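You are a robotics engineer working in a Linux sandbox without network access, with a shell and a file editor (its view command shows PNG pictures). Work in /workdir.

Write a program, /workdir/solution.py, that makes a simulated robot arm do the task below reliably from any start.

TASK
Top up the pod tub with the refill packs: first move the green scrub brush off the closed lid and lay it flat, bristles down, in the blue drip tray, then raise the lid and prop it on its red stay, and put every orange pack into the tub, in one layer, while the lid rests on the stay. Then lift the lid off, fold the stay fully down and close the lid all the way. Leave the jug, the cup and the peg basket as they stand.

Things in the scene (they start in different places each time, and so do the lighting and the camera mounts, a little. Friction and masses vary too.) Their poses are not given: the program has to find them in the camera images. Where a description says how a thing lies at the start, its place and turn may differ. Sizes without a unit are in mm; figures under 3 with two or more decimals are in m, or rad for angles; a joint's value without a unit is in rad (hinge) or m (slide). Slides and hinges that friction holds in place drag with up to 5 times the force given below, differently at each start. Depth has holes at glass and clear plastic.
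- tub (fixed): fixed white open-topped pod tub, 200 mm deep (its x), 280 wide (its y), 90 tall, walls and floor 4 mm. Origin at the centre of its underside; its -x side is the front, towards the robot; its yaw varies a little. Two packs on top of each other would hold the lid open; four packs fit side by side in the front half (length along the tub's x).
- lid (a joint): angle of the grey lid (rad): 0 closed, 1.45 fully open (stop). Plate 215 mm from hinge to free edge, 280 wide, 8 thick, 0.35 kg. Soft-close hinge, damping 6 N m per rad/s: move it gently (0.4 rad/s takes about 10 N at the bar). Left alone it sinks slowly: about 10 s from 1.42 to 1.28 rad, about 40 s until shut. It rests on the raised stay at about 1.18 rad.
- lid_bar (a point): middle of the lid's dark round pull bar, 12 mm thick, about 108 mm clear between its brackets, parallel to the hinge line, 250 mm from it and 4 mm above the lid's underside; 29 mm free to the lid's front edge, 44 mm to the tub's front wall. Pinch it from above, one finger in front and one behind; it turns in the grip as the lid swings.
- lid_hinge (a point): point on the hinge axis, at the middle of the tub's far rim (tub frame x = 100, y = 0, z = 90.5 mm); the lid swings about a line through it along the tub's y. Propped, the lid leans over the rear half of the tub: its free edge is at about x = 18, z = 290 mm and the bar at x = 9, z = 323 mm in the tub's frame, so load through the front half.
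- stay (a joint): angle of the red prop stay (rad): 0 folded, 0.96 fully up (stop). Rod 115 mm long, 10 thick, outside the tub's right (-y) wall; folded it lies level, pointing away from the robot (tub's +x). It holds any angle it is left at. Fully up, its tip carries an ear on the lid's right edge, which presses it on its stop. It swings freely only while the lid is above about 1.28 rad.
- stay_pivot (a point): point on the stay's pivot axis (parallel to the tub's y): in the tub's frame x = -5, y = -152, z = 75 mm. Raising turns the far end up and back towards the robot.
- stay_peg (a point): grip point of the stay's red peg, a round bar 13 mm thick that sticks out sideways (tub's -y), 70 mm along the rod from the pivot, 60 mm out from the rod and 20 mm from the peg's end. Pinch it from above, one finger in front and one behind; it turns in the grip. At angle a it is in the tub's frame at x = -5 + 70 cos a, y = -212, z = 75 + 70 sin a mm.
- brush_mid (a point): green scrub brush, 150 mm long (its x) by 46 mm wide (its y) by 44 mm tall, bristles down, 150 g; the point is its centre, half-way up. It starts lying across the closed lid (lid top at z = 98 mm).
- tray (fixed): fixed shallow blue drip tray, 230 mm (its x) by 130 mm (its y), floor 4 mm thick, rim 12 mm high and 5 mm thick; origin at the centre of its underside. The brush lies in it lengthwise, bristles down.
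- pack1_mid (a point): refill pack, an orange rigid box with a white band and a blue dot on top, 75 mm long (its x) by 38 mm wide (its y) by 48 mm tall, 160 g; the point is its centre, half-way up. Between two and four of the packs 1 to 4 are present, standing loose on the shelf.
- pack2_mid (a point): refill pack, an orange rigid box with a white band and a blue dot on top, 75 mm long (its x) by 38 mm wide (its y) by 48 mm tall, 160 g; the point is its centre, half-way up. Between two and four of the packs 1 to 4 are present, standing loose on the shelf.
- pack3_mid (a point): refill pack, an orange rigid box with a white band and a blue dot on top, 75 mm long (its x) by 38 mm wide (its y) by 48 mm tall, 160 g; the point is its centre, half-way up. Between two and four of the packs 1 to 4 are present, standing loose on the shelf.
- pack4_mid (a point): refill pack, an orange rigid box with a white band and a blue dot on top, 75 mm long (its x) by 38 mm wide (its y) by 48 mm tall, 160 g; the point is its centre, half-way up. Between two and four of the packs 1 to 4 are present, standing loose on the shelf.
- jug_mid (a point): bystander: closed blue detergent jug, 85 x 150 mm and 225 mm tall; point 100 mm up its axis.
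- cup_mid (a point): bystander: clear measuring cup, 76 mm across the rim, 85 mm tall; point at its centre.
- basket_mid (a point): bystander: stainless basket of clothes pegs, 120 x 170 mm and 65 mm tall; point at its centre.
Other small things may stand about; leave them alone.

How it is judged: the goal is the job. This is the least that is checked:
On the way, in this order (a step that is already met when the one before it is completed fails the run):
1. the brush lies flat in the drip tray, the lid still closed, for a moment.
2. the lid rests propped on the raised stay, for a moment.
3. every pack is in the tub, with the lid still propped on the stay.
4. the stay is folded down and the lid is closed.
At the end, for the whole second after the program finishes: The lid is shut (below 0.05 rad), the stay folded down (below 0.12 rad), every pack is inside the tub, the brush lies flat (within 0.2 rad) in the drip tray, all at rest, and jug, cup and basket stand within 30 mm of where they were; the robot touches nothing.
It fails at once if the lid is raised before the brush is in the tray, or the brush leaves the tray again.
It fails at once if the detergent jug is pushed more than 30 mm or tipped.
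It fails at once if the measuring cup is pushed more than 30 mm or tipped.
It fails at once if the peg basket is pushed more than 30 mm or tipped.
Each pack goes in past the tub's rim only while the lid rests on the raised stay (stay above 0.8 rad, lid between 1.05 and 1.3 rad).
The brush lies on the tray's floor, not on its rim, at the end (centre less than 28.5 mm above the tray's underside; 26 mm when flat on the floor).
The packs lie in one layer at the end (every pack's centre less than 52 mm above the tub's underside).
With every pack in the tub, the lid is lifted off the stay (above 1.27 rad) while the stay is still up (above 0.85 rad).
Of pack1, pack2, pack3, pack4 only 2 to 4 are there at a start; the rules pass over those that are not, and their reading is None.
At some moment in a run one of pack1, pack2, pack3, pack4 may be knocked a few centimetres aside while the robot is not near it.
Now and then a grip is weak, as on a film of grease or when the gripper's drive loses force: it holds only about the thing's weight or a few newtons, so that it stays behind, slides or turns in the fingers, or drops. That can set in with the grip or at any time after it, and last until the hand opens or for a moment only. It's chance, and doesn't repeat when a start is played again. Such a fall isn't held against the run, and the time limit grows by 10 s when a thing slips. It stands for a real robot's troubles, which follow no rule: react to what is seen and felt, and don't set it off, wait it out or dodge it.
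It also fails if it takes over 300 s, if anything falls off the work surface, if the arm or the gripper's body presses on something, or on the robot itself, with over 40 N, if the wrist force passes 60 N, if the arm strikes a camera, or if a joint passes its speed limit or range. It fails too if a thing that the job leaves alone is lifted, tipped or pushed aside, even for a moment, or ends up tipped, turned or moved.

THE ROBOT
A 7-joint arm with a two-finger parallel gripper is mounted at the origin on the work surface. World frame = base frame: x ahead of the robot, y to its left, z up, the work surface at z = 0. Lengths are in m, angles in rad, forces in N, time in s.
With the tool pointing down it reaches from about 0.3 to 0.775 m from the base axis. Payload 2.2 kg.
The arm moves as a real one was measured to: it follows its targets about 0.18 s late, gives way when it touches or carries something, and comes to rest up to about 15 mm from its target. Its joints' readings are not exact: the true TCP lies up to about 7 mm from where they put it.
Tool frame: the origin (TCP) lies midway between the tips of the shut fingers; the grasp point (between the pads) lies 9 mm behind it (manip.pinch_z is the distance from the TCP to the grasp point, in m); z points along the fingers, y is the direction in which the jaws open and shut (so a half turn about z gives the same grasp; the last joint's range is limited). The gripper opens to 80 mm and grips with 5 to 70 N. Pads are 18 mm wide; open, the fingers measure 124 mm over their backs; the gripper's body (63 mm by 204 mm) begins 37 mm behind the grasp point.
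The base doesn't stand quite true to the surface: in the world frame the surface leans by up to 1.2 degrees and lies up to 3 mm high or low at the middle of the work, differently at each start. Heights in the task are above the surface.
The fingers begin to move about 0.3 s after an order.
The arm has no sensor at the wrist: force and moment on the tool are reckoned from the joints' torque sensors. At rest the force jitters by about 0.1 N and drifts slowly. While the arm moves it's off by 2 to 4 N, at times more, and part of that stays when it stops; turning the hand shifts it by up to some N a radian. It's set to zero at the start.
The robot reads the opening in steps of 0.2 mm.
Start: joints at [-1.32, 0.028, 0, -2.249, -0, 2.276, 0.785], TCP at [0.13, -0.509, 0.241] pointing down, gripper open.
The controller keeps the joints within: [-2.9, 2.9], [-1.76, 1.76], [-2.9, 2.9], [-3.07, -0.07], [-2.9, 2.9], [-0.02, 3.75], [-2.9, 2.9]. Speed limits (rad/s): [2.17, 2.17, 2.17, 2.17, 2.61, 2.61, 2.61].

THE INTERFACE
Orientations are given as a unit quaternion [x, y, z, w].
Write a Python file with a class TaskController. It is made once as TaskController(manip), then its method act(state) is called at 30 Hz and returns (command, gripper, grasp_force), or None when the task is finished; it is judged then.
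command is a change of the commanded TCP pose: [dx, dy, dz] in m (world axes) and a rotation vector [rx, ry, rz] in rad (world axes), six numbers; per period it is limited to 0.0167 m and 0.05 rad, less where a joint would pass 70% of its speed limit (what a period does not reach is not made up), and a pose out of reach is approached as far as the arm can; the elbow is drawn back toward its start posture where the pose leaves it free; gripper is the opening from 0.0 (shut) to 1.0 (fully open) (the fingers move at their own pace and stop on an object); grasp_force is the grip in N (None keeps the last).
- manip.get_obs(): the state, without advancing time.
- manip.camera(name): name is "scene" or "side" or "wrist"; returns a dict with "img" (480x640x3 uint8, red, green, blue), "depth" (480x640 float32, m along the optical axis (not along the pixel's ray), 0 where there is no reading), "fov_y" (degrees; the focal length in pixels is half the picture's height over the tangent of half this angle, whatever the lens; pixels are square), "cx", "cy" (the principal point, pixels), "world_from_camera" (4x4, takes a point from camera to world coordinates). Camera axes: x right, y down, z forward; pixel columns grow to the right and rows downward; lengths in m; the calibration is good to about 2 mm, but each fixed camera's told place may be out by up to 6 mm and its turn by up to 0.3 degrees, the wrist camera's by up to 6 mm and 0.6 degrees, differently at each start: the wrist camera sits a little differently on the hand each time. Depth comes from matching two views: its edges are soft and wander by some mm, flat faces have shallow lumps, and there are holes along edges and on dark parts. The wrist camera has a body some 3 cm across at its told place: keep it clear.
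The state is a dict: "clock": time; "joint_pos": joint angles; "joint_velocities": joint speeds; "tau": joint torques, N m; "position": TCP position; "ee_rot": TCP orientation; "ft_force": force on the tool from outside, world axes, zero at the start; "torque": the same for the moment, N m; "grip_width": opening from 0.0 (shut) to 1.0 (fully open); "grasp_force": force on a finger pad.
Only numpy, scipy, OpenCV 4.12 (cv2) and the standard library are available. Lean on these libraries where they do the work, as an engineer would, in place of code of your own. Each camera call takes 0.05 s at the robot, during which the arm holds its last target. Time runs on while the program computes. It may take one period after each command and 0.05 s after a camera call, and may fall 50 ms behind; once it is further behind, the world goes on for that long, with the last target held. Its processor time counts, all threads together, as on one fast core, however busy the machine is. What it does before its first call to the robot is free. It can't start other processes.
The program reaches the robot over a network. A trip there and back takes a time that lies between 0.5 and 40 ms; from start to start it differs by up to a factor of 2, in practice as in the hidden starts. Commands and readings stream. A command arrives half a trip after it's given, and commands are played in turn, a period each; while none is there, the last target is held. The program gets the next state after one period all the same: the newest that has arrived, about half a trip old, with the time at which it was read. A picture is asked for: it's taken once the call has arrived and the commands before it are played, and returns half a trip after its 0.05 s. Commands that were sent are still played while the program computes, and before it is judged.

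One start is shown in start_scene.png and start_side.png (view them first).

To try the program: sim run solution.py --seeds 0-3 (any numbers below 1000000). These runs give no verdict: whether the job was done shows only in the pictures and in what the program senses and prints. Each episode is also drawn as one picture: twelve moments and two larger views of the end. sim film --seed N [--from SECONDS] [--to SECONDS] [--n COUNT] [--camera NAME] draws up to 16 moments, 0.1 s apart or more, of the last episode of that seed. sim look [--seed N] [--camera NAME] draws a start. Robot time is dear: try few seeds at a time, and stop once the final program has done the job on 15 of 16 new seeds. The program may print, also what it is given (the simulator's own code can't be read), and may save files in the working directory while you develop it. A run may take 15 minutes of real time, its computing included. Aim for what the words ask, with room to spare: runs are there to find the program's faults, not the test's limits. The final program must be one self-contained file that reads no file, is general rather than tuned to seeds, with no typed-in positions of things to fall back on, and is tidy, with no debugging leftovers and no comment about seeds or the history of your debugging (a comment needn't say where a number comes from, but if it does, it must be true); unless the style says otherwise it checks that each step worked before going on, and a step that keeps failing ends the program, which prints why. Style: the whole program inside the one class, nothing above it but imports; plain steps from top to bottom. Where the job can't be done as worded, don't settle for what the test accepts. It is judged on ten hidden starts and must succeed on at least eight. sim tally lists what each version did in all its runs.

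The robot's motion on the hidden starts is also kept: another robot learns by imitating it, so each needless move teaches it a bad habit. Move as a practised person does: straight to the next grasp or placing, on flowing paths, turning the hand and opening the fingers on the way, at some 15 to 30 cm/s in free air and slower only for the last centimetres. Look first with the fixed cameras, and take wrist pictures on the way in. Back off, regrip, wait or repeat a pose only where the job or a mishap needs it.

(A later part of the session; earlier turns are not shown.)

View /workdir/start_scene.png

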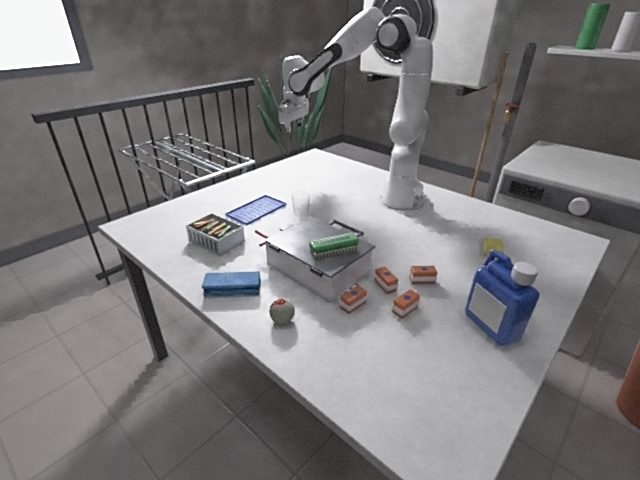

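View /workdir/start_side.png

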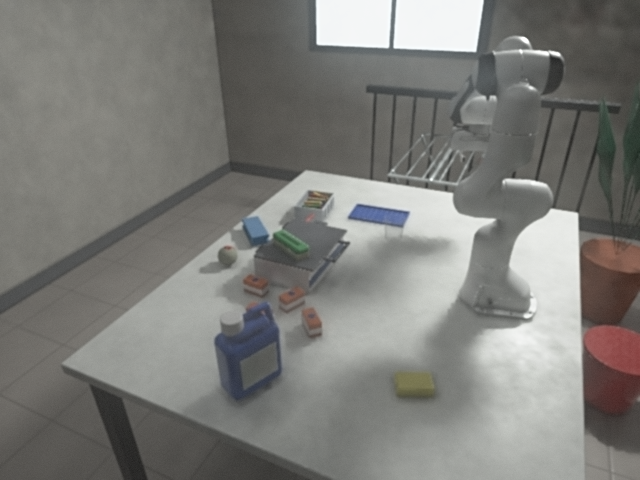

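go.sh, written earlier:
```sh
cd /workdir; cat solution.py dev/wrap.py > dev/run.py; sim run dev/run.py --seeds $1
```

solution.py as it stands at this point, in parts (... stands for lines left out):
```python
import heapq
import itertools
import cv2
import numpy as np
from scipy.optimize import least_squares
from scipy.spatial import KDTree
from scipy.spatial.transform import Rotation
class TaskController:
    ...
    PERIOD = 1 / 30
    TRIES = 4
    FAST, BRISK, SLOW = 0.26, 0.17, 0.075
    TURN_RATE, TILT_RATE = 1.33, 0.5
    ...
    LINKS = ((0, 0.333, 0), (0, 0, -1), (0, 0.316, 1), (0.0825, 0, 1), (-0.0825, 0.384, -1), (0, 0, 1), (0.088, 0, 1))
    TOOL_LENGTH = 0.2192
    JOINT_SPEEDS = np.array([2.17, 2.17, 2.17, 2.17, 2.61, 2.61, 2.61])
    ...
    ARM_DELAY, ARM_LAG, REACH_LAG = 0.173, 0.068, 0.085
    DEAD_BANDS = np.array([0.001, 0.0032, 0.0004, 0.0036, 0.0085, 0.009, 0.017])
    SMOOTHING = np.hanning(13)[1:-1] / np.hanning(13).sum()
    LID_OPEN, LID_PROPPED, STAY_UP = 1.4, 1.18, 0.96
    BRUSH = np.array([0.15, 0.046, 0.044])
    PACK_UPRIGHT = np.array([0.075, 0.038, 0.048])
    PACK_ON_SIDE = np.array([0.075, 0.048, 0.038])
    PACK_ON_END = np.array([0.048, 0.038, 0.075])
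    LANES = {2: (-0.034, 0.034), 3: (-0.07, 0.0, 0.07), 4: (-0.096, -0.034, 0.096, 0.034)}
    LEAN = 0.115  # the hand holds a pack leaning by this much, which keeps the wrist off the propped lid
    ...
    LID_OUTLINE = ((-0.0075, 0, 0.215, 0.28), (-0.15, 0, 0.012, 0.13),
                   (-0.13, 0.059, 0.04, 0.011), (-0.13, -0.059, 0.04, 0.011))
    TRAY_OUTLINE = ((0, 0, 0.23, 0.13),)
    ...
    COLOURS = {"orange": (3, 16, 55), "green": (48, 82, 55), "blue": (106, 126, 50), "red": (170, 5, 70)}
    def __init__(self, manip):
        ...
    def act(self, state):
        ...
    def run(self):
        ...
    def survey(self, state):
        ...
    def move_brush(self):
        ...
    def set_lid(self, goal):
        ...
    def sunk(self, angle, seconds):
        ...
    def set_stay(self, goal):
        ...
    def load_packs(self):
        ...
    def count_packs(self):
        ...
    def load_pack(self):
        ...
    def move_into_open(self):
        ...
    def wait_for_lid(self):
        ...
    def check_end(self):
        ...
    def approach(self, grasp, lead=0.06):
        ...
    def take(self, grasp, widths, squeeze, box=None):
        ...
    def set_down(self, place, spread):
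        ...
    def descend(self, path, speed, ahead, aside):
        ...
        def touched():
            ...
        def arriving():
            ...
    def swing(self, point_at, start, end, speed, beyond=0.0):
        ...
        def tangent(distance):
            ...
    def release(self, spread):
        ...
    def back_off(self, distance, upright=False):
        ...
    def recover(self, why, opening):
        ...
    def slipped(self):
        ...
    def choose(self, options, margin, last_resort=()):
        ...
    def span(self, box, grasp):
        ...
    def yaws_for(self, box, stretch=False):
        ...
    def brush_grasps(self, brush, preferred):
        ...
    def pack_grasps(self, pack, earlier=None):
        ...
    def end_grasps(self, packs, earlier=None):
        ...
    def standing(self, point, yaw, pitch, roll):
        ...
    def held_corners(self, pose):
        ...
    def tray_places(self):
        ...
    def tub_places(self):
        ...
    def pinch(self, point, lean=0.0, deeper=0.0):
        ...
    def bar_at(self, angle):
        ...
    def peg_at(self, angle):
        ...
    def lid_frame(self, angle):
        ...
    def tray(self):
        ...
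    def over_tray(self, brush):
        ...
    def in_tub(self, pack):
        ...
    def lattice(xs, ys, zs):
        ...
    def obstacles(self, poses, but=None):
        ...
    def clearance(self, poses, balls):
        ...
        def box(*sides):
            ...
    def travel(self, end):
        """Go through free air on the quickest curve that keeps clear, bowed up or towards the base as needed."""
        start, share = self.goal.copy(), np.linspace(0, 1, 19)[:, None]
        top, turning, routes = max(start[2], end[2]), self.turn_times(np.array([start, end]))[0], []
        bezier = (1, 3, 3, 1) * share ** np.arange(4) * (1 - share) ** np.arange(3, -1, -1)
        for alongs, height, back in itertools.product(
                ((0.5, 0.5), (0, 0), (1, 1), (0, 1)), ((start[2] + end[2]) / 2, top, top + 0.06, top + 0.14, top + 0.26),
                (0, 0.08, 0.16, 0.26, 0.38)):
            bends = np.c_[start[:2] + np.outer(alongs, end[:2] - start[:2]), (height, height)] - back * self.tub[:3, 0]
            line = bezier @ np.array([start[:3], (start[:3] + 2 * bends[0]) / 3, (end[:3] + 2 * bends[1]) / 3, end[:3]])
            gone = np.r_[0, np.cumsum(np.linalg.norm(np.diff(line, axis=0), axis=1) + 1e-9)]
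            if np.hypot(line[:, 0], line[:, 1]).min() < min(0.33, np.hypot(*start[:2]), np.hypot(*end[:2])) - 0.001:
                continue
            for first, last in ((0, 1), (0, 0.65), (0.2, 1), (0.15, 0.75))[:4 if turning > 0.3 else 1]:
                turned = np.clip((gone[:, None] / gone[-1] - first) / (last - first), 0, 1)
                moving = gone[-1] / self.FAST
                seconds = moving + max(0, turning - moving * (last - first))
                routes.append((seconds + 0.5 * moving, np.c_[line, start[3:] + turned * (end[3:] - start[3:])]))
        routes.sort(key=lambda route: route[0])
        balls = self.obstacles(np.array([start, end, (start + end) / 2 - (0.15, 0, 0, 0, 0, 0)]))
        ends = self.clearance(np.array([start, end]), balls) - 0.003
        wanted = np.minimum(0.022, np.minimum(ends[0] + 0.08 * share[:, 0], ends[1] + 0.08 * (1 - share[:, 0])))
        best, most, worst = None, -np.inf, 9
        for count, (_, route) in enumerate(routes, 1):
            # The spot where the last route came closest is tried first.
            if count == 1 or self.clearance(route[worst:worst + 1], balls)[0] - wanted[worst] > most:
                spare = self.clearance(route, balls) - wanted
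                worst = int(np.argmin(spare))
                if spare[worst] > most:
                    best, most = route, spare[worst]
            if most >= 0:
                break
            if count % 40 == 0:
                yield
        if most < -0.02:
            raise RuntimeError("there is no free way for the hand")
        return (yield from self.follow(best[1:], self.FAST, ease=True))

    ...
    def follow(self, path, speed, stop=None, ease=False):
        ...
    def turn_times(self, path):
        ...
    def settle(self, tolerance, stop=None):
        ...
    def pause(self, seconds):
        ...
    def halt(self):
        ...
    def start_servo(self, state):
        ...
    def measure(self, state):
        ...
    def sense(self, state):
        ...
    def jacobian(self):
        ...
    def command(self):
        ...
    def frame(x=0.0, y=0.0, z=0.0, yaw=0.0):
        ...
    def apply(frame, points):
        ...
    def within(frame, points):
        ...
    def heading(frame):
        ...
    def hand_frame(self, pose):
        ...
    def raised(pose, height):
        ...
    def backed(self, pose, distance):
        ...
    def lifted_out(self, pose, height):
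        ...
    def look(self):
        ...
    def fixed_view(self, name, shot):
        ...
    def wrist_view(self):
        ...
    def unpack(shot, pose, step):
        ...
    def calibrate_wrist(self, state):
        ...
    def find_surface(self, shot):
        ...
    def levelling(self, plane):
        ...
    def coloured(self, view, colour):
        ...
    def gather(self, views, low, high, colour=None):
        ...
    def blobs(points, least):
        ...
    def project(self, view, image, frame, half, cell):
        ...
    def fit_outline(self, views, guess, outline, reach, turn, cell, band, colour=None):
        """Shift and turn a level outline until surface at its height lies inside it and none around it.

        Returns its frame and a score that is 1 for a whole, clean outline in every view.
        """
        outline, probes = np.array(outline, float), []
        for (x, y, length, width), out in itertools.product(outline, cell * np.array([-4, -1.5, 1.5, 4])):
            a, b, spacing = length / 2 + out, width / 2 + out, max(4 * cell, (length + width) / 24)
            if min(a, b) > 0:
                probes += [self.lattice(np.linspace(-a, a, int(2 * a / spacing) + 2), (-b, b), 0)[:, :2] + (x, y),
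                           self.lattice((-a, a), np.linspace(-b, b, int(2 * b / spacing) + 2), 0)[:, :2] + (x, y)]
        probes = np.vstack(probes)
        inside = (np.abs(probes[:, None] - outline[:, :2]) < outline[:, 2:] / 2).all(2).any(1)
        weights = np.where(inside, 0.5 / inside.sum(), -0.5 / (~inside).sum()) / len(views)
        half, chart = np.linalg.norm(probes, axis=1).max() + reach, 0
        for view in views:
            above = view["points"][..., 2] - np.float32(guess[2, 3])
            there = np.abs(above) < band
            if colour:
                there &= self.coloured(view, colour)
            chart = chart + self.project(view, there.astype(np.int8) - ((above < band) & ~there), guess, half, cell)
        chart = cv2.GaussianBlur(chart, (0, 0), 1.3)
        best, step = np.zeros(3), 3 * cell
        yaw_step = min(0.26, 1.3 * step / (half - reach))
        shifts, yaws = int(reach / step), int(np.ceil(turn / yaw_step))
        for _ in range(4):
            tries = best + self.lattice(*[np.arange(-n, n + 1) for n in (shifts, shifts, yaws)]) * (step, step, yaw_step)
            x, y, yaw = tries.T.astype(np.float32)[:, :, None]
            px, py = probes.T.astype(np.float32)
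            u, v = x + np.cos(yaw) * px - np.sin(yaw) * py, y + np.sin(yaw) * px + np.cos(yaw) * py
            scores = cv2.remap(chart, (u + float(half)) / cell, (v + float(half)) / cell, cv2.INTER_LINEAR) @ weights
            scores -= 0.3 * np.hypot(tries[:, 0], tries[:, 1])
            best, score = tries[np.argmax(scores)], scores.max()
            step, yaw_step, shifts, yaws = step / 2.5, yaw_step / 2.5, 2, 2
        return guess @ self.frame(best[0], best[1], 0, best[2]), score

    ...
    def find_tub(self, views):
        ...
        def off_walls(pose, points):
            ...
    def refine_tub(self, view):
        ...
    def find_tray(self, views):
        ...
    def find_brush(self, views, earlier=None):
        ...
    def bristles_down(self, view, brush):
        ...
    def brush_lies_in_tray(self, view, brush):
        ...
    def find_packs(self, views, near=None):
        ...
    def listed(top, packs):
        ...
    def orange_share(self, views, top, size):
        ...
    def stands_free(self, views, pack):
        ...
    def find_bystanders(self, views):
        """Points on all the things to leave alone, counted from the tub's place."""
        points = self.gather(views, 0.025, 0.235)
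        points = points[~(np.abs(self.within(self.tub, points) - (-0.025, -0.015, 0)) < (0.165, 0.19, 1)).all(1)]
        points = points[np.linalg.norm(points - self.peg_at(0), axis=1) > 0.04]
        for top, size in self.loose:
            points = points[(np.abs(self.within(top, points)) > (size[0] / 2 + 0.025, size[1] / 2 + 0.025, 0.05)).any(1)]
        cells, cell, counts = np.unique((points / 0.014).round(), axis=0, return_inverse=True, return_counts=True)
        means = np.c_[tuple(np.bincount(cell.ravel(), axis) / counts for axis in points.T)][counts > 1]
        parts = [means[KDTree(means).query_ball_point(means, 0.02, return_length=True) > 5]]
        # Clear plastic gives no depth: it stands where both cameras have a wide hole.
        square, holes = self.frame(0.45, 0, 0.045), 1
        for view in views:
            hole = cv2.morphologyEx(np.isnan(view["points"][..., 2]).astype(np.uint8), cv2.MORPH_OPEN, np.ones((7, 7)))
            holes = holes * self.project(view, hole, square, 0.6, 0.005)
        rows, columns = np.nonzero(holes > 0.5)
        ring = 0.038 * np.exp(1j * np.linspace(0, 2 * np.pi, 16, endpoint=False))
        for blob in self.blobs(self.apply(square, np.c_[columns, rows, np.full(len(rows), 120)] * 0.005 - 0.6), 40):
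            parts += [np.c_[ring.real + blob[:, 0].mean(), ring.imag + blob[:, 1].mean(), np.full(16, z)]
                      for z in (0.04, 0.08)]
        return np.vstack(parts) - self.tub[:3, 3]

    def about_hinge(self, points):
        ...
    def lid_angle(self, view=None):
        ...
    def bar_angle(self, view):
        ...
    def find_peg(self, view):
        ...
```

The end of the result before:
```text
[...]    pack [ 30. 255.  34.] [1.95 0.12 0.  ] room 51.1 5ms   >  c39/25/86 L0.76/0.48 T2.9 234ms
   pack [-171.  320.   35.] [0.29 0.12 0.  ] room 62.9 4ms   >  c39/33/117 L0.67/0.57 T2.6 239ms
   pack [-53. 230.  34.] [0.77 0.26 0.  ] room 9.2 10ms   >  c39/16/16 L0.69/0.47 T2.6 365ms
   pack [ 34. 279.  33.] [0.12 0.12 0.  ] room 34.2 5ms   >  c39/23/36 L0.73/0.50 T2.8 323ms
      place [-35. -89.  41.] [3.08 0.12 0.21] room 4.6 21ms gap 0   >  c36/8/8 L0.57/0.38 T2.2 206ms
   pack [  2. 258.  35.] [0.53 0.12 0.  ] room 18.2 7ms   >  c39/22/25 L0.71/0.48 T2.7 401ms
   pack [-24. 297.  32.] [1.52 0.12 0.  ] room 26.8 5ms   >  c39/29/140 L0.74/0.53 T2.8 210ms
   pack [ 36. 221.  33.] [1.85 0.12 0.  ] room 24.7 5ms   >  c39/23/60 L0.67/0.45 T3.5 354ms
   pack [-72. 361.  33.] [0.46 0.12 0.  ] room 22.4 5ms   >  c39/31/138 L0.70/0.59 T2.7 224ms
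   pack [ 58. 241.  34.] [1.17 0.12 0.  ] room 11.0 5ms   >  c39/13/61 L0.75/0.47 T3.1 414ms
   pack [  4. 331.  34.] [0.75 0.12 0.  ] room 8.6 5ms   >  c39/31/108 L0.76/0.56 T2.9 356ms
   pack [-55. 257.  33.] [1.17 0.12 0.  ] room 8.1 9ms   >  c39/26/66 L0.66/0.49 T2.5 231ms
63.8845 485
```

```bash
cd /workdir/dev && cat > e.py <<'E'
exec(open('ed.py').read())
r('''        for alongs, height, back in itertools.product(
                ((0.5, 0.5), (0, 0), (1, 1), (0, 1)), ((start[2] + end[2]) / 2, top, top + 0.06, top + 0.14, top + 0.26),
                (0, 0.08, 0.16, 0.26, 0.38)):
''','''        heights = ((start[2] + end[2]) / 2, top, top + 0.06, top + 0.14, top + 0.26)
        for alongs, height, back in itertools.product(
                ((0.5, 0.5), (0, 0), (1, 1), (0, 1)), heights, (0, 0.08, 0.16, 0.26, 0.38)):
''')
r('''            tries = best + self.lattice(*[np.arange(-n, n + 1) for n in (shifts, shifts, yaws)]) * (step, step, yaw_step)
''','''            counts = self.lattice(*[np.arange(-n, n + 1) for n in (shifts, shifts, yaws)])
            tries = best + counts * (step, step, yaw_step)
''')
r('''            points = points[(np.abs(self.within(top, points)) > (size[0] / 2 + 0.025, size[1] / 2 + 0.025, 0.05)).any(1)]
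''','''            points = points[(np.abs(self.within(top, points)) > (*(size[:2] / 2 + 0.025), 0.05)).any(1)]
''')
save()
E
python3 e.py; cd ..; awk 'length>120{print FNR": "length}' solution.py; python3 -m pyflakes solution.py 2>&1 | head; python3 - <<'E'
import re
s=open('solution.py').read()
for n in set(re.findall(r'\b[A-Z][A-Z_]{2,}\b',s))|set(re.findall(r'def (\w+)',s))|set(re.findall(r'self\.(\w+)',s)):
    if len(re.findall(r'\b'+n+r'\b',s))<2: print('once',n)
E
sim run solution.py --seeds 200-203
```

```text
once WARP_INVERSE_MAP
once __init__
once MORPH_OPEN
seed 200: ran (85.39 s, 0.57 s of it while the program computed)
  peaks (forces smoothed over 0.04 s; joint_speed as a share of its limit): {'wrist_N': 18.3, 'joint_speed': 0.7}
  printed:
    54.3 s: a pack didn't get into the tub; looking again.
    Done at 83.9 s: brush in the tray, 4 packs in the tub, stay folded, lid shut.
seed 201: ran (79.7 s, 0.57 s of it while the program computed)
  peaks (forces smoothed over 0.04 s; joint_speed as a share of its limit): {'wrist_N': 16.87, 'joint_speed': 0.58}
  printed:
    Done at 78.2 s: brush in the tray, 4 packs in the tub, stay folded, lid shut.
seed 202: ran (57.16 s, 0.48 s of it while the program computed)
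  peaks (forces smoothed over 0.04 s; joint_speed as a share of its limit): {'wrist_N': 26.57, 'joint_speed': 0.56}
  printed:
    43.0 s: a pack didn't get into the tub; looking again.
    50.6 s: a pack didn't get into the tub; looking again.
    Stopped at 55.8 s: the hand is pressing on something.
seed 203: ran (90.03 s, 0.52 s of it while the program computed)
  peaks (forces smoothed over 0.04 s; joint_speed as a share of its limit): {'wrist_N': 23.96, 'joint_speed': 0.7}
  printed:
    38.9 s: a pack didn't get into the tub; looking again.
    43.0 s: a pack didn't get into the tub; looking again.
    Done at 88.5 s: brush in the tray, 4 packs in the tub, stay folded, lid shut.
seed 200 drawn, picture: /workdir/pics/film_53_200.png
seed 201 drawn, picture: /workdir/pics/film_53_201.png
seed 202 drawn, picture: /workdir/pics/film_53_202.png
seed 203 drawn, picture: /workdir/pics/film_53_203.png
4 run
```

View /workdir/pics/film_53_202.png

```bash
cd /workdir; sim film --seed 202 --from 39 --to 56 --n 16 --camera wrist; sim film --seed 202 --from 39 --to 56 --n 16 --camera side;  sim film --seed 203 --from 34 --to 46 --n 16 --camera wrist; sim film --seed 200 --from 49 --to 58 --n 16 --camera wrist
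```

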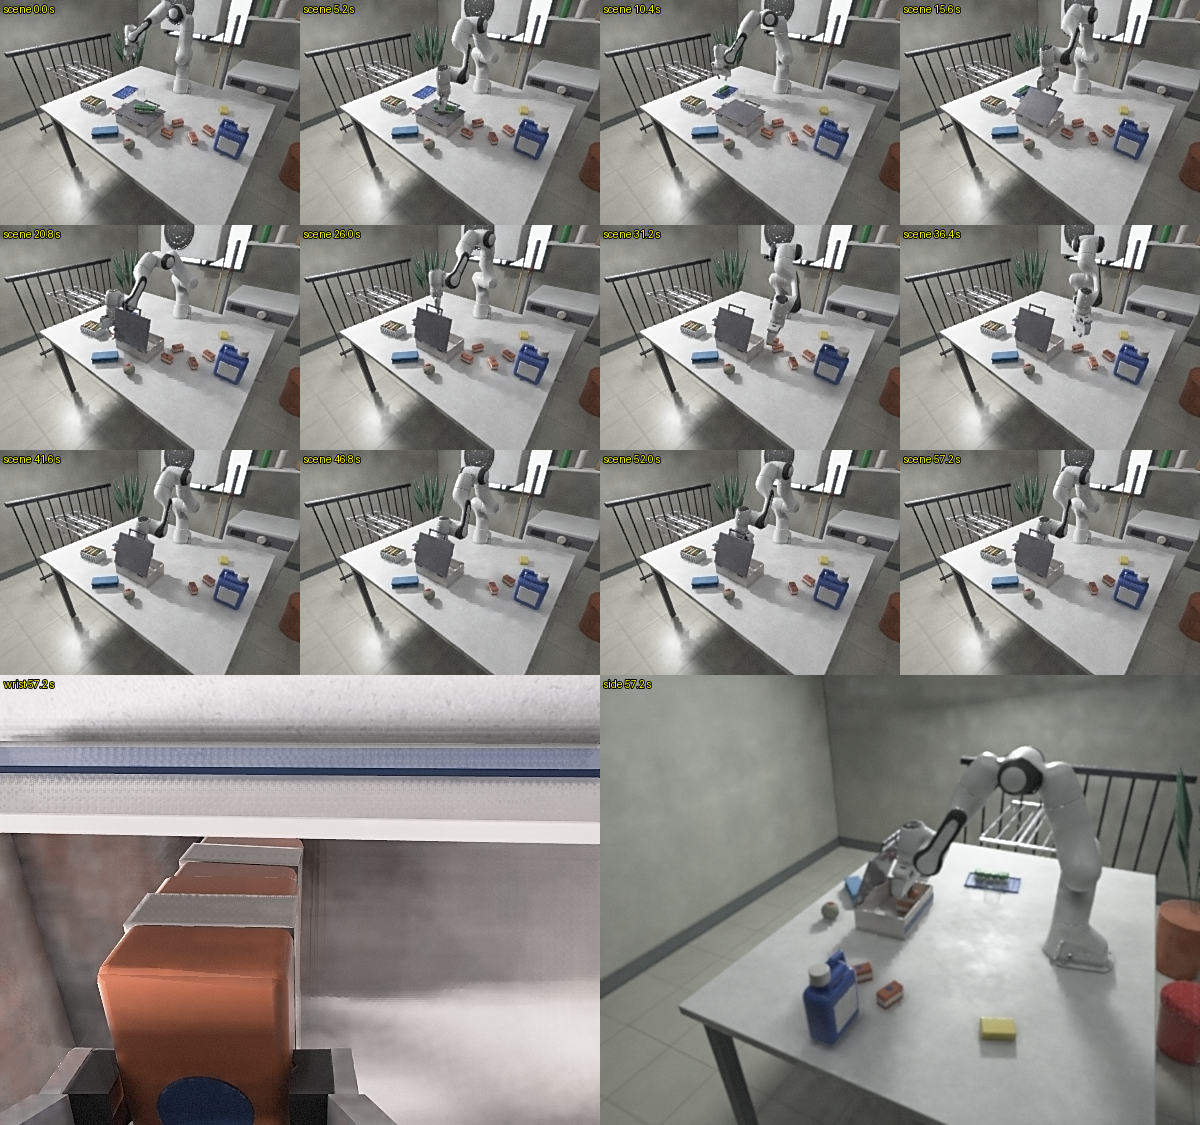

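```text
picture: /workdir/pics/part_2_202.png
picture: /workdir/pics/part_3_202.png
picture: /workdir/pics/part_4_203.png
picture: /workdir/pics/part_5_200.png
```

View /workdir/pics/part_2_202.png

View /workdir/pics/part_4_203.png

View /workdir/pics/part_5_200.png

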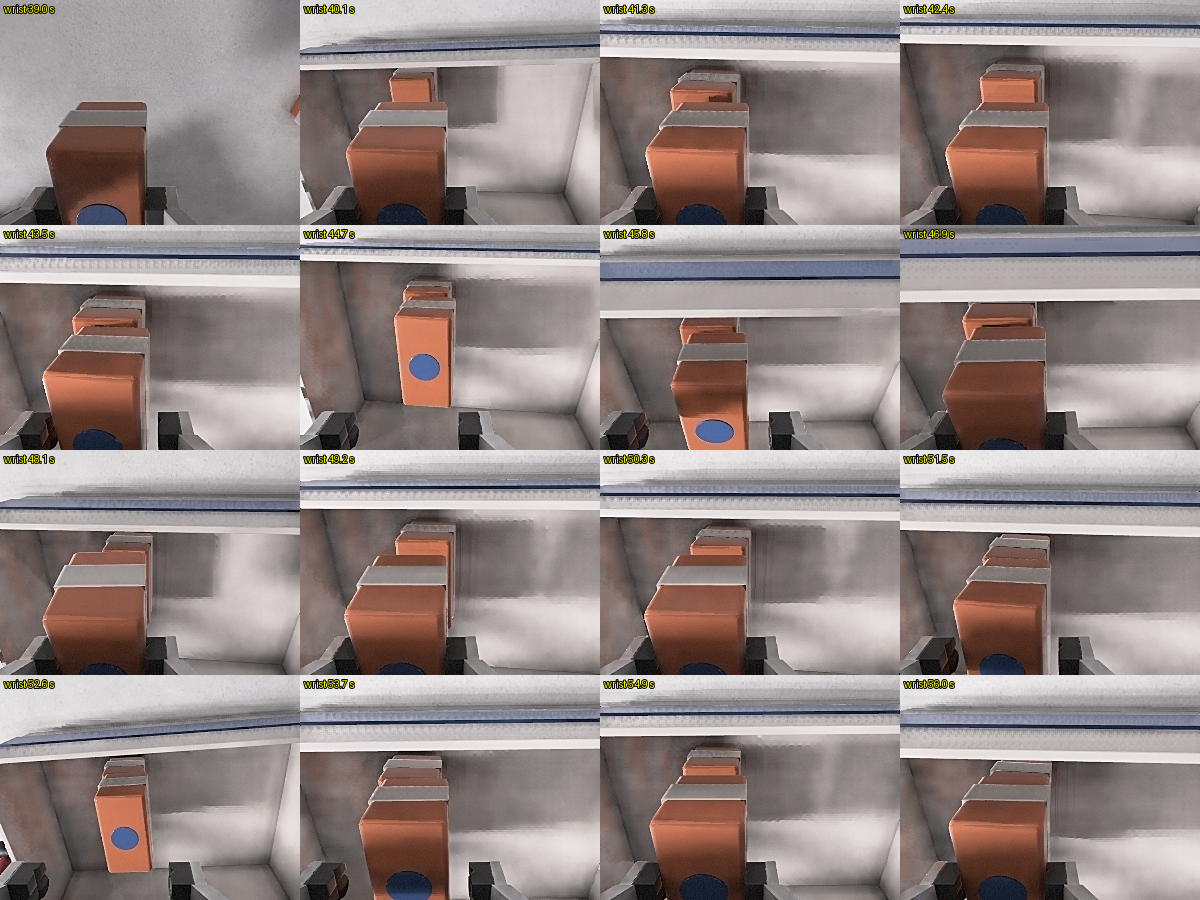

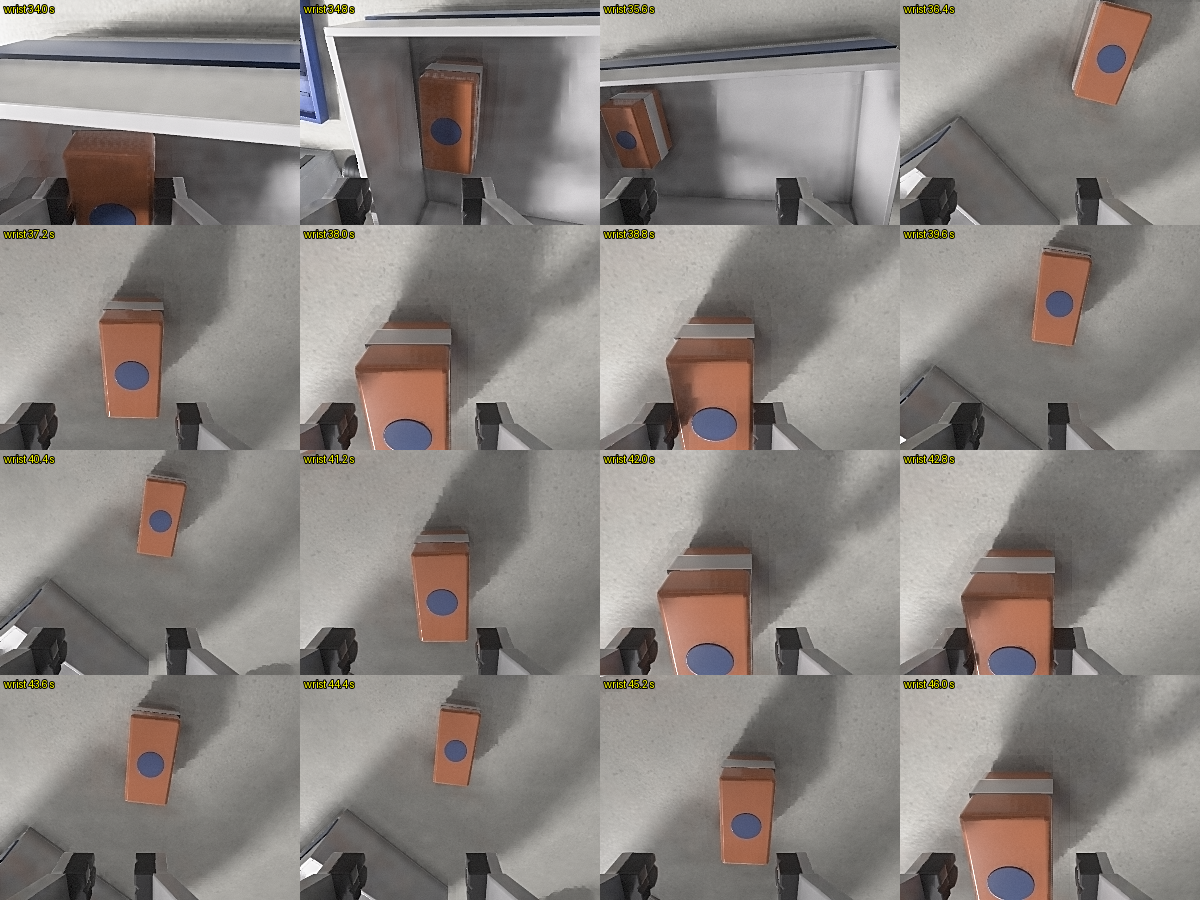

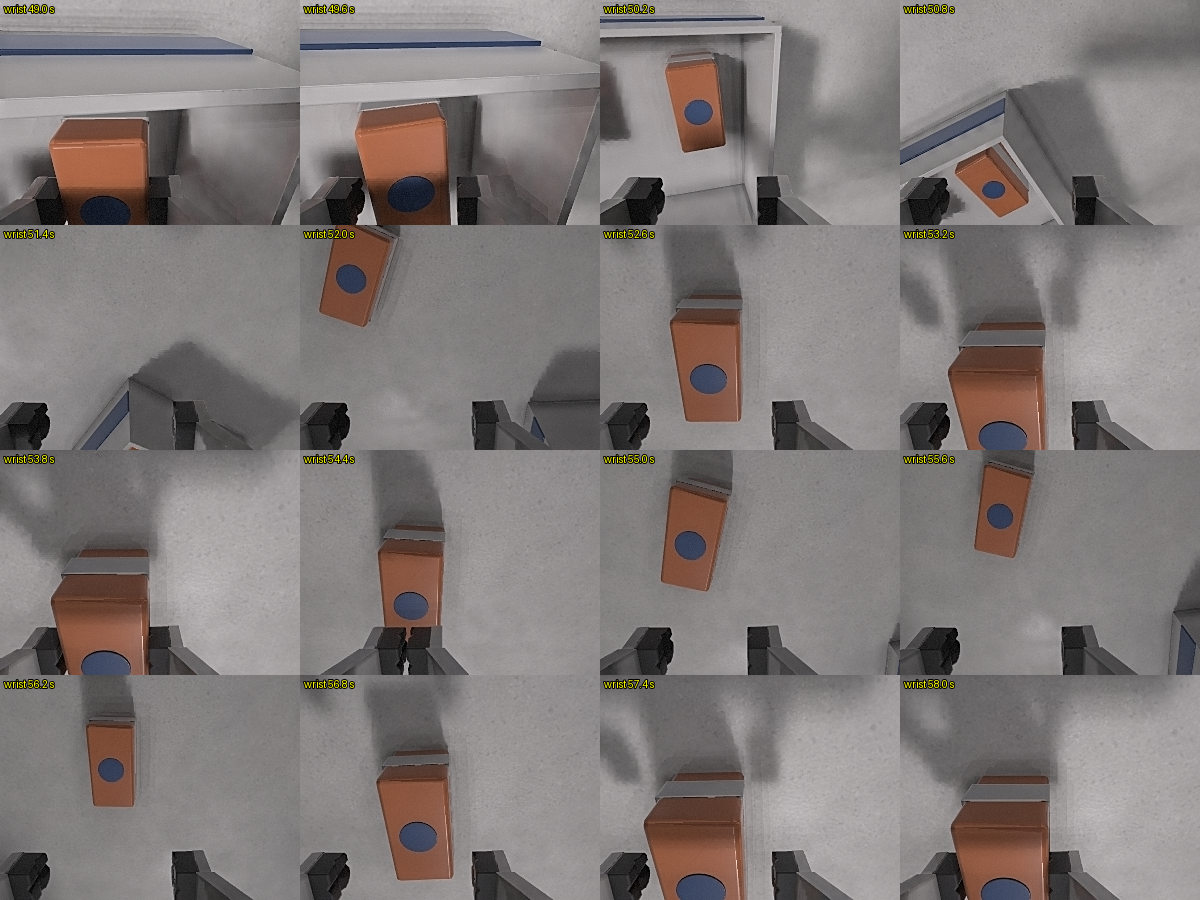

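```bash
cd /workdir; sh dev/go.sh 202
```

```text
seed 202: ran (97.6 s, 0.11 s of it while the program computed)
  peaks (forces smoothed over 0.04 s; joint_speed as a share of its limit): {'wrist_N': 16.21, 'joint_speed': 0.65}
  printed:
    3.6 tub moved [ 11.1 -12.8   1.1] 0.015
    5.3 take True [-24.6  30.9 122.1] [-1.04  0.    0.  ] err [ 1.3 -0.5 -3.3] [-0.004 -0.009 -0.005] w 45.6
    6.0 s: the brush isn't in the tray; looking again.
    8.3 tub moved [-0.  -1.4  0.5] -0.004
    9.9 take True [-27.3  28.1 121.6] [-1.01  0.    0.  ] err [ 0.7 -0.2  0.2] [-0.001 -0.003 -0.001] w 45.6
    13.5 set True [-262.8 -421.5   27.9] [0.13 0.   0.  ] err [ 1.6 -2.4  0.6] dF [-0.5  0.7 -1.9]
    16.4 tub moved [-4.9  4.5 -0.4] 0.017
    17.9 take True [-150.    -0.    81.5] [-1.53  0.    0.  ] err [ 0.1  0.  -0.6] [-0.    -0.002 -0.002] w 11.2
    21.9 swing True 0.000>1.40 [ 56.9  -5.7 332.3] trim [2. 1. 0.] Fmax 18.6 end [-8.2 -2.4  4.8]
    22.2   lid 1.412
    24.3   peg [  42.9 -212.    76.1] 0.023
    26.1 take True [  45.  -212.    65.6] [-1.53  0.    0.2 ] err [16.7  1.  10.8] [ 0.001 -0.008  0.052] w 11.6
    27.2 swing False 0.023>0.96 [  47.8 -211.9  120.6] trim [ 3.  1. 10.] Fmax 15.6 end [  0.9   3.2 -10. ]
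    27.2 s: the stay didn't follow; looking again.
    28.5   peg [  53.  -212.   109.9] 0.543
    28.5   lid 1.324
    32.4 take True [ 27.   -0.  320.4] [-1.53  0.    0.  ] err [-1.9 -1.5  0.9] [ 0.    -0.011  0.003] w 11.2
    33.8 swing True 1.259>1.40 [ 57.7  -2.  329.8] trim [ 8. -1. -4.] Fmax 9.3 end [-4.9 -1.  -3.8]
    34.2   lid 1.405
    36.1   peg [  53.1 -212.   110. ] 0.542
    37.8 take True [  55.3 -212.    99.5] [-1.53  0.    0.2 ] err [ 0.8 -0.3 -1. ] [-0.002  0.009  0.001] w 12.4
    39.3 swing True 0.542>0.96 [  33.8 -212.1  125.4] trim [-6.  3.  1.] Fmax 15.6 end [  6.6  -0.5 -10.1]
    40.2   peg [  32.  -212.   132.8] 0.960
    40.2   lid 1.325
    43.8   packs [([-129.7, 237.7, 47.2], -0.61, 0.048)] near [-127.2  237.7   45.7]
    45.4 take True [-129.7  237.7   33.2] [2.58 0.12 0.  ] err [ 2.4  0.1 -1.2] [0.004 0.011 0.002] w 37.6
    45.4   lid 1.325
    45.4   lid 1.228
    49.2 set True [-32.6 -89.3  39.8] [3.19 0.12 0.21] err [3.1 0.3 2. ] dF [-0.2 -2.  -0.6]
    49.8   packs [([-33.8, -92.8, 51.4], -0.03, 0.048)] near [-32.6 -89.3  39.8]
    52.2   packs [([-53.2, 386.9, 48.0], 0.76, 0.048)] near [-47.3 384.2  48.9]
    53.8 take True [-53.2 386.9  34. ] [3.95 0.12 0.  ] err [ 1.6  1.2 -0.1] [-0.003  0.002 -0.001] w 37.6
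    53.8   lid 1.184
    57.5 set True [-39.8 -30.7  41.2] [3.19 0.17 0.1 ] err [3.  0.4 2.7] dF [-0.5 -1.   1.6]
    58.1   packs [([-37.4, -31.4, 51.5], -0.03, 0.048)] near [-39.8 -30.7  41.2]
    60.1   packs [([-4.8, 288.7, 48.4], -1.62, 0.048)] near [ -5.7 286.6  47.8]
    61.6 take True [ -4.8 288.7  34.4] [1.57 0.12 0.  ] err [1.1 2.9 0.4] [-0.01  -0.012  0.004] w 37.6
    61.6   lid 1.185
    65.1 set True [-38.2  88.8  41.5] [ 3.19  0.12 -0.21] err [2.2 0.2 2.8] dF [-1.   1.9  0.9]
    65.7   packs [([-34.5, 94.7, 51.0], 0.04, 0.048)] near [-38.2  88.8  41.5]
    68.0   packs [([-178.6, 439.7, 47.8], 1.2, 0.048)] near [-177.7  434.4   47.3]
    69.5 take True [-178.6  439.7   33.8] [ 1.25 -0.18  0.  ] err [0.8 1.5 0.1] [-0.009 -0.005  0.005] w 37.6
    69.5   lid 1.184
    73.6 set True [-46.9  30.7  48.4] [ 3.19  0.12 -0.1 ] err [2.1 0.1 2.6] dF [-0.4 -0.5  0.9]
    74.2   packs [([-36.8, 28.7, 51.4], -0.04, 0.048)] near [-46.9  30.7  48.4]
    79.7 take True [  7.2  -0.  313.2] [-1.53  0.    0.  ] err [ 1.2  1.4 -0.7] [-0.012  0.008 -0.001] w 11.2
    81.1 swing True 1.175>1.40 [ 60.    0.5 327.5] trim [ 5.  6. -3.] Fmax 11.7 end [-7.4 -4.6 -0.9]
    81.4   lid 1.419
    83.2   peg [  32.2 -212.   132.6] 0.960
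    84.9 take True [  34. -212.  124.] [-1.53  0.    0.2 ] err [ 1.1 -0.2  0.1] [-0.001  0.007  0.004] w 12.4
    86.6 swing True 0.960>0.00 [  65.1 -212.    63.5] trim [-6.  6.  0.] Fmax 18.5 end [-5.3  1.3  9.4]
    87.5   peg [  62.2 -212.    75.6] 0.009
    87.5   lid 1.348
    91.3 take True [ 31.2  -0.  322.1] [-1.53  0.    0.  ] err [-1.8 -1.1  0.9] [-0.001 -0.007  0.003] w 11.2
    94.9 swing True 1.276>-0.01 [-149.6    4.2   87.9] trim [ 9.  2. -5.] Fmax 16.2 end [5.7 1.3 6. ]
    95.3   lid 0.001
    96.1   lid -0.000
    Done at 96.1 s: brush in the tray, 4 packs in the tub, stay folded, lid shut.
    file 6165_366
seed 202 drawn, picture: /workdir/pics/film_54_202.png
1 run
```

```bash
cd /workdir/dev; python3 pl.py 6165_366; sim film --seed 202 --from 0 --to 1 --n 1 >/dev/null; cat pl.py
```

View /workdir/dev/w.png

```text
[ 0.00213751 -0.00302503 -0.00343747]
q range [-1.32 -0.26 -0.25 -2.59 -0.39  1.76 -2.52] [ 0.79  0.83  0.48 -1.39  0.25  2.9   2.43]
import sys,pickle,numpy as np,cv2
log,pics,tub,L,me=pickle.load(open('../data/run_%s.pkl'%sys.argv[1],'rb'))
print(me)
t=np.array([l[0] for l in log]);P=np.array([l[1] for l in log]);G=np.array([l[2] for l in log]);Tr=np.array([l[3] for l in log]);F=np.array([l[4] for l in log]);W=np.array([l[5] for l in log]);Q=np.array([l[7] for l in log])
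t0,t1=(float(sys.argv[2]),float(sys.argv[3])) if len(sys.argv)>2 else (0,t[-1])
print('q range',Q.min(0).round(2),Q.max(0).round(2))
V=np.r_[0,np.linalg.norm(np.diff(P[:,:3],axis=0),axis=1)/np.diff(t)]
loc=lambda X:(X[:,:3]-tub[:3,3])@tub[:3,:3]
rows=[('pos',loc(P),-.3,.5),('speed/yaw*.1',np.c_[V,W,P[:,3]*.1],-.2,.45),('trim',Tr[:,:3],-.02,.02),('force',F,-25,25)]
im=np.full((1200,1900,3),255,np.uint8)
X=lambda t:((t-t0)/(t1-t0)*1900)
for i,(n,D,a,b) in enumerate(rows):
    Y=lambda v:i*300+300-(v-a)/(b-a)*300
    cv2.line(im,(0,int(Y(0))),(1900,int(Y(0))),(180,180,180));cv2.line(im,(0,i*300),(1900,i*300),(0,0,0));cv2.putText(im,'%s %g..%g'%(n,a,b),(5,i*300+15),0,.5,(0,0,0))
    for j,c in enumerate([(0,0,255),(0,160,0),(255,0,0)]): cv2.polylines(im,[np.c_[X(t),Y(D[:,j])].astype(np.int32)],False,c)
for s in range(int(t0),int(t1)+1,2): cv2.line(im,(int(X(s)),0),(int(X(s)),1200),(225,225,225)); cv2.putText(im,str(s),(int(X(s)),1195),0,.4,(0,0,0))
cv2.imwrite('p.png',im)
o=[]
for c,n,v,_ in pics:
    a=cv2.cvtColor(np.ascontiguousarray(v['hsv']),cv2.COLOR_HSV2BGR); cv2.putText(a,'%.1f %s'%(c,n),(3,14),0,.5,(0,255,255)); o.append(a)
while len(o)%5: o.append(o[0]*0)
cv2.imwrite('w.png',np.vstack([np.hstack(o[i:i+5]) for i in range(0,len(o),5)]))
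```

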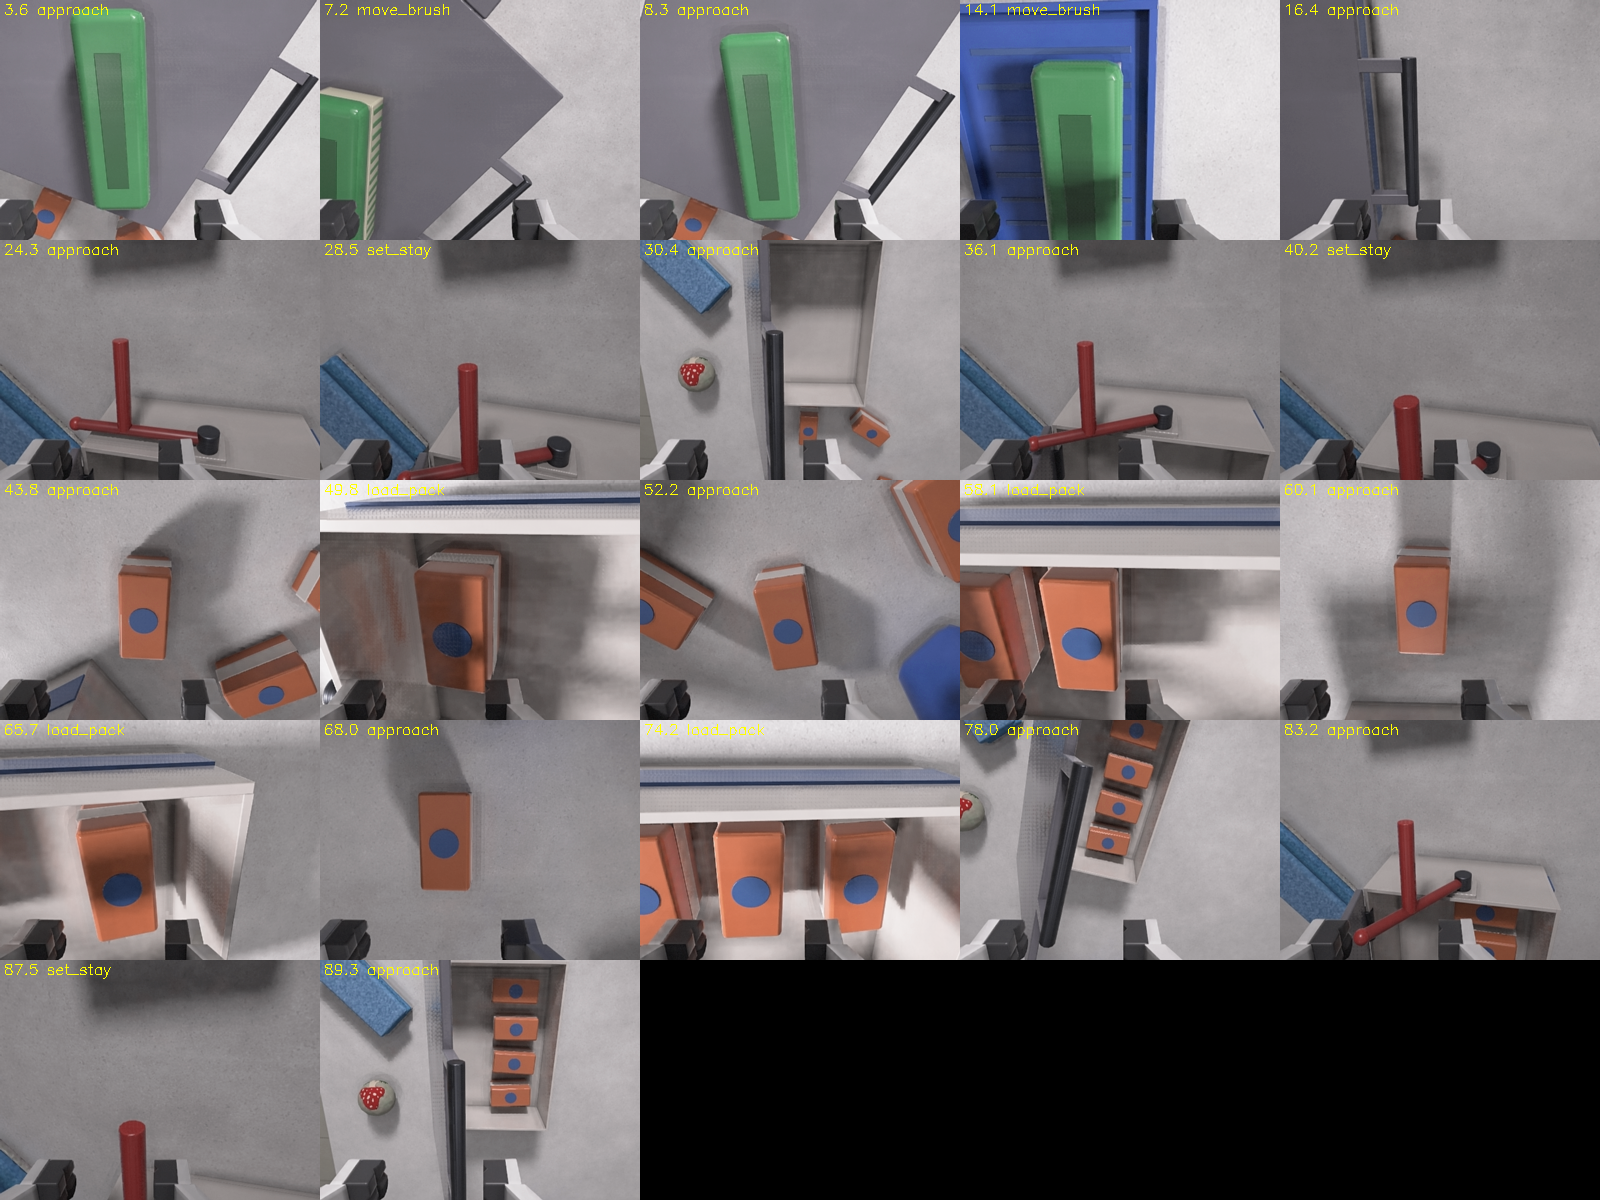

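```bash
cd /workdir/dev; cat > t8.py <<'E'
import sys; sys.path.insert(0,'..')
import pickle,numpy as np,cv2
np.set_printoptions(precision=1,suppress=True,linewidth=200)
from solution import TaskController as T
log,pics,tub,L,me=pickle.load(open('../data/run_6165_366.pkl','rb'))
p=T(None); o=[]
for t,n,v,tb in pics:
    p.tub=tb
    if round(t,1) in (24.3,36.1,49.8):
        col='red' if t<40 else 'orange'
        P=p.within(tb,v['points']); m=p.coloured(v,col)
        a=cv2.cvtColor(np.ascontiguousarray(v['hsv']),cv2.COLOR_HSV2BGR); b=a.copy(); b[m]=(0,255,255)
        if t<40:
            sel=m&(np.abs(P[...,1]+.205)<.025)&(np.abs(P[...,0]-.05)<.045)&(P[...,2]>.055)&(P[...,2]<.16); b[sel]=(255,0,0)
            Q=P[sel]*1e3; print(len(Q),np.percentile(Q,(0,3,25,50,75,97,100),axis=0).T); print(p.find_peg(v))
        z=cv2.applyColorMap(np.clip(np.nan_to_num(P[...,2])*1800,0,255).astype(np.uint8),cv2.COLORMAP_JET)
        o.append(np.hstack([a,b,z]))
cv2.imwrite('w.png',cv2.resize(np.vstack(o),None,fx=1.6,fy=1.6))
E
python3 t8.py
```

View /workdir/dev/w.png

```text
886 [[   8.1   19.7   58.7   60.9   63.6   68.8   77.5]
 [-230.  -228.9 -218.6 -207.  -194.7 -181.7 -180. ]
 [  55.9   70.2   79.1   80.8   81.7  117.1  157.5]]
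(array([ 0.7, -0.2,  0.1]), np.float64(0.02346701551142106))
869 [[  47.7   48.2   49.8   51.9   54.7   61.2   76.7]
 [-229.9 -228.4 -218.5 -206.5 -193.7 -181.7 -180.1]
 [  65.2  101.4  113.1  114.8  115.6  116.7  117.9]]
(array([ 0.7, -0.2,  0.1]), np.float64(0.5418239268336313))
```

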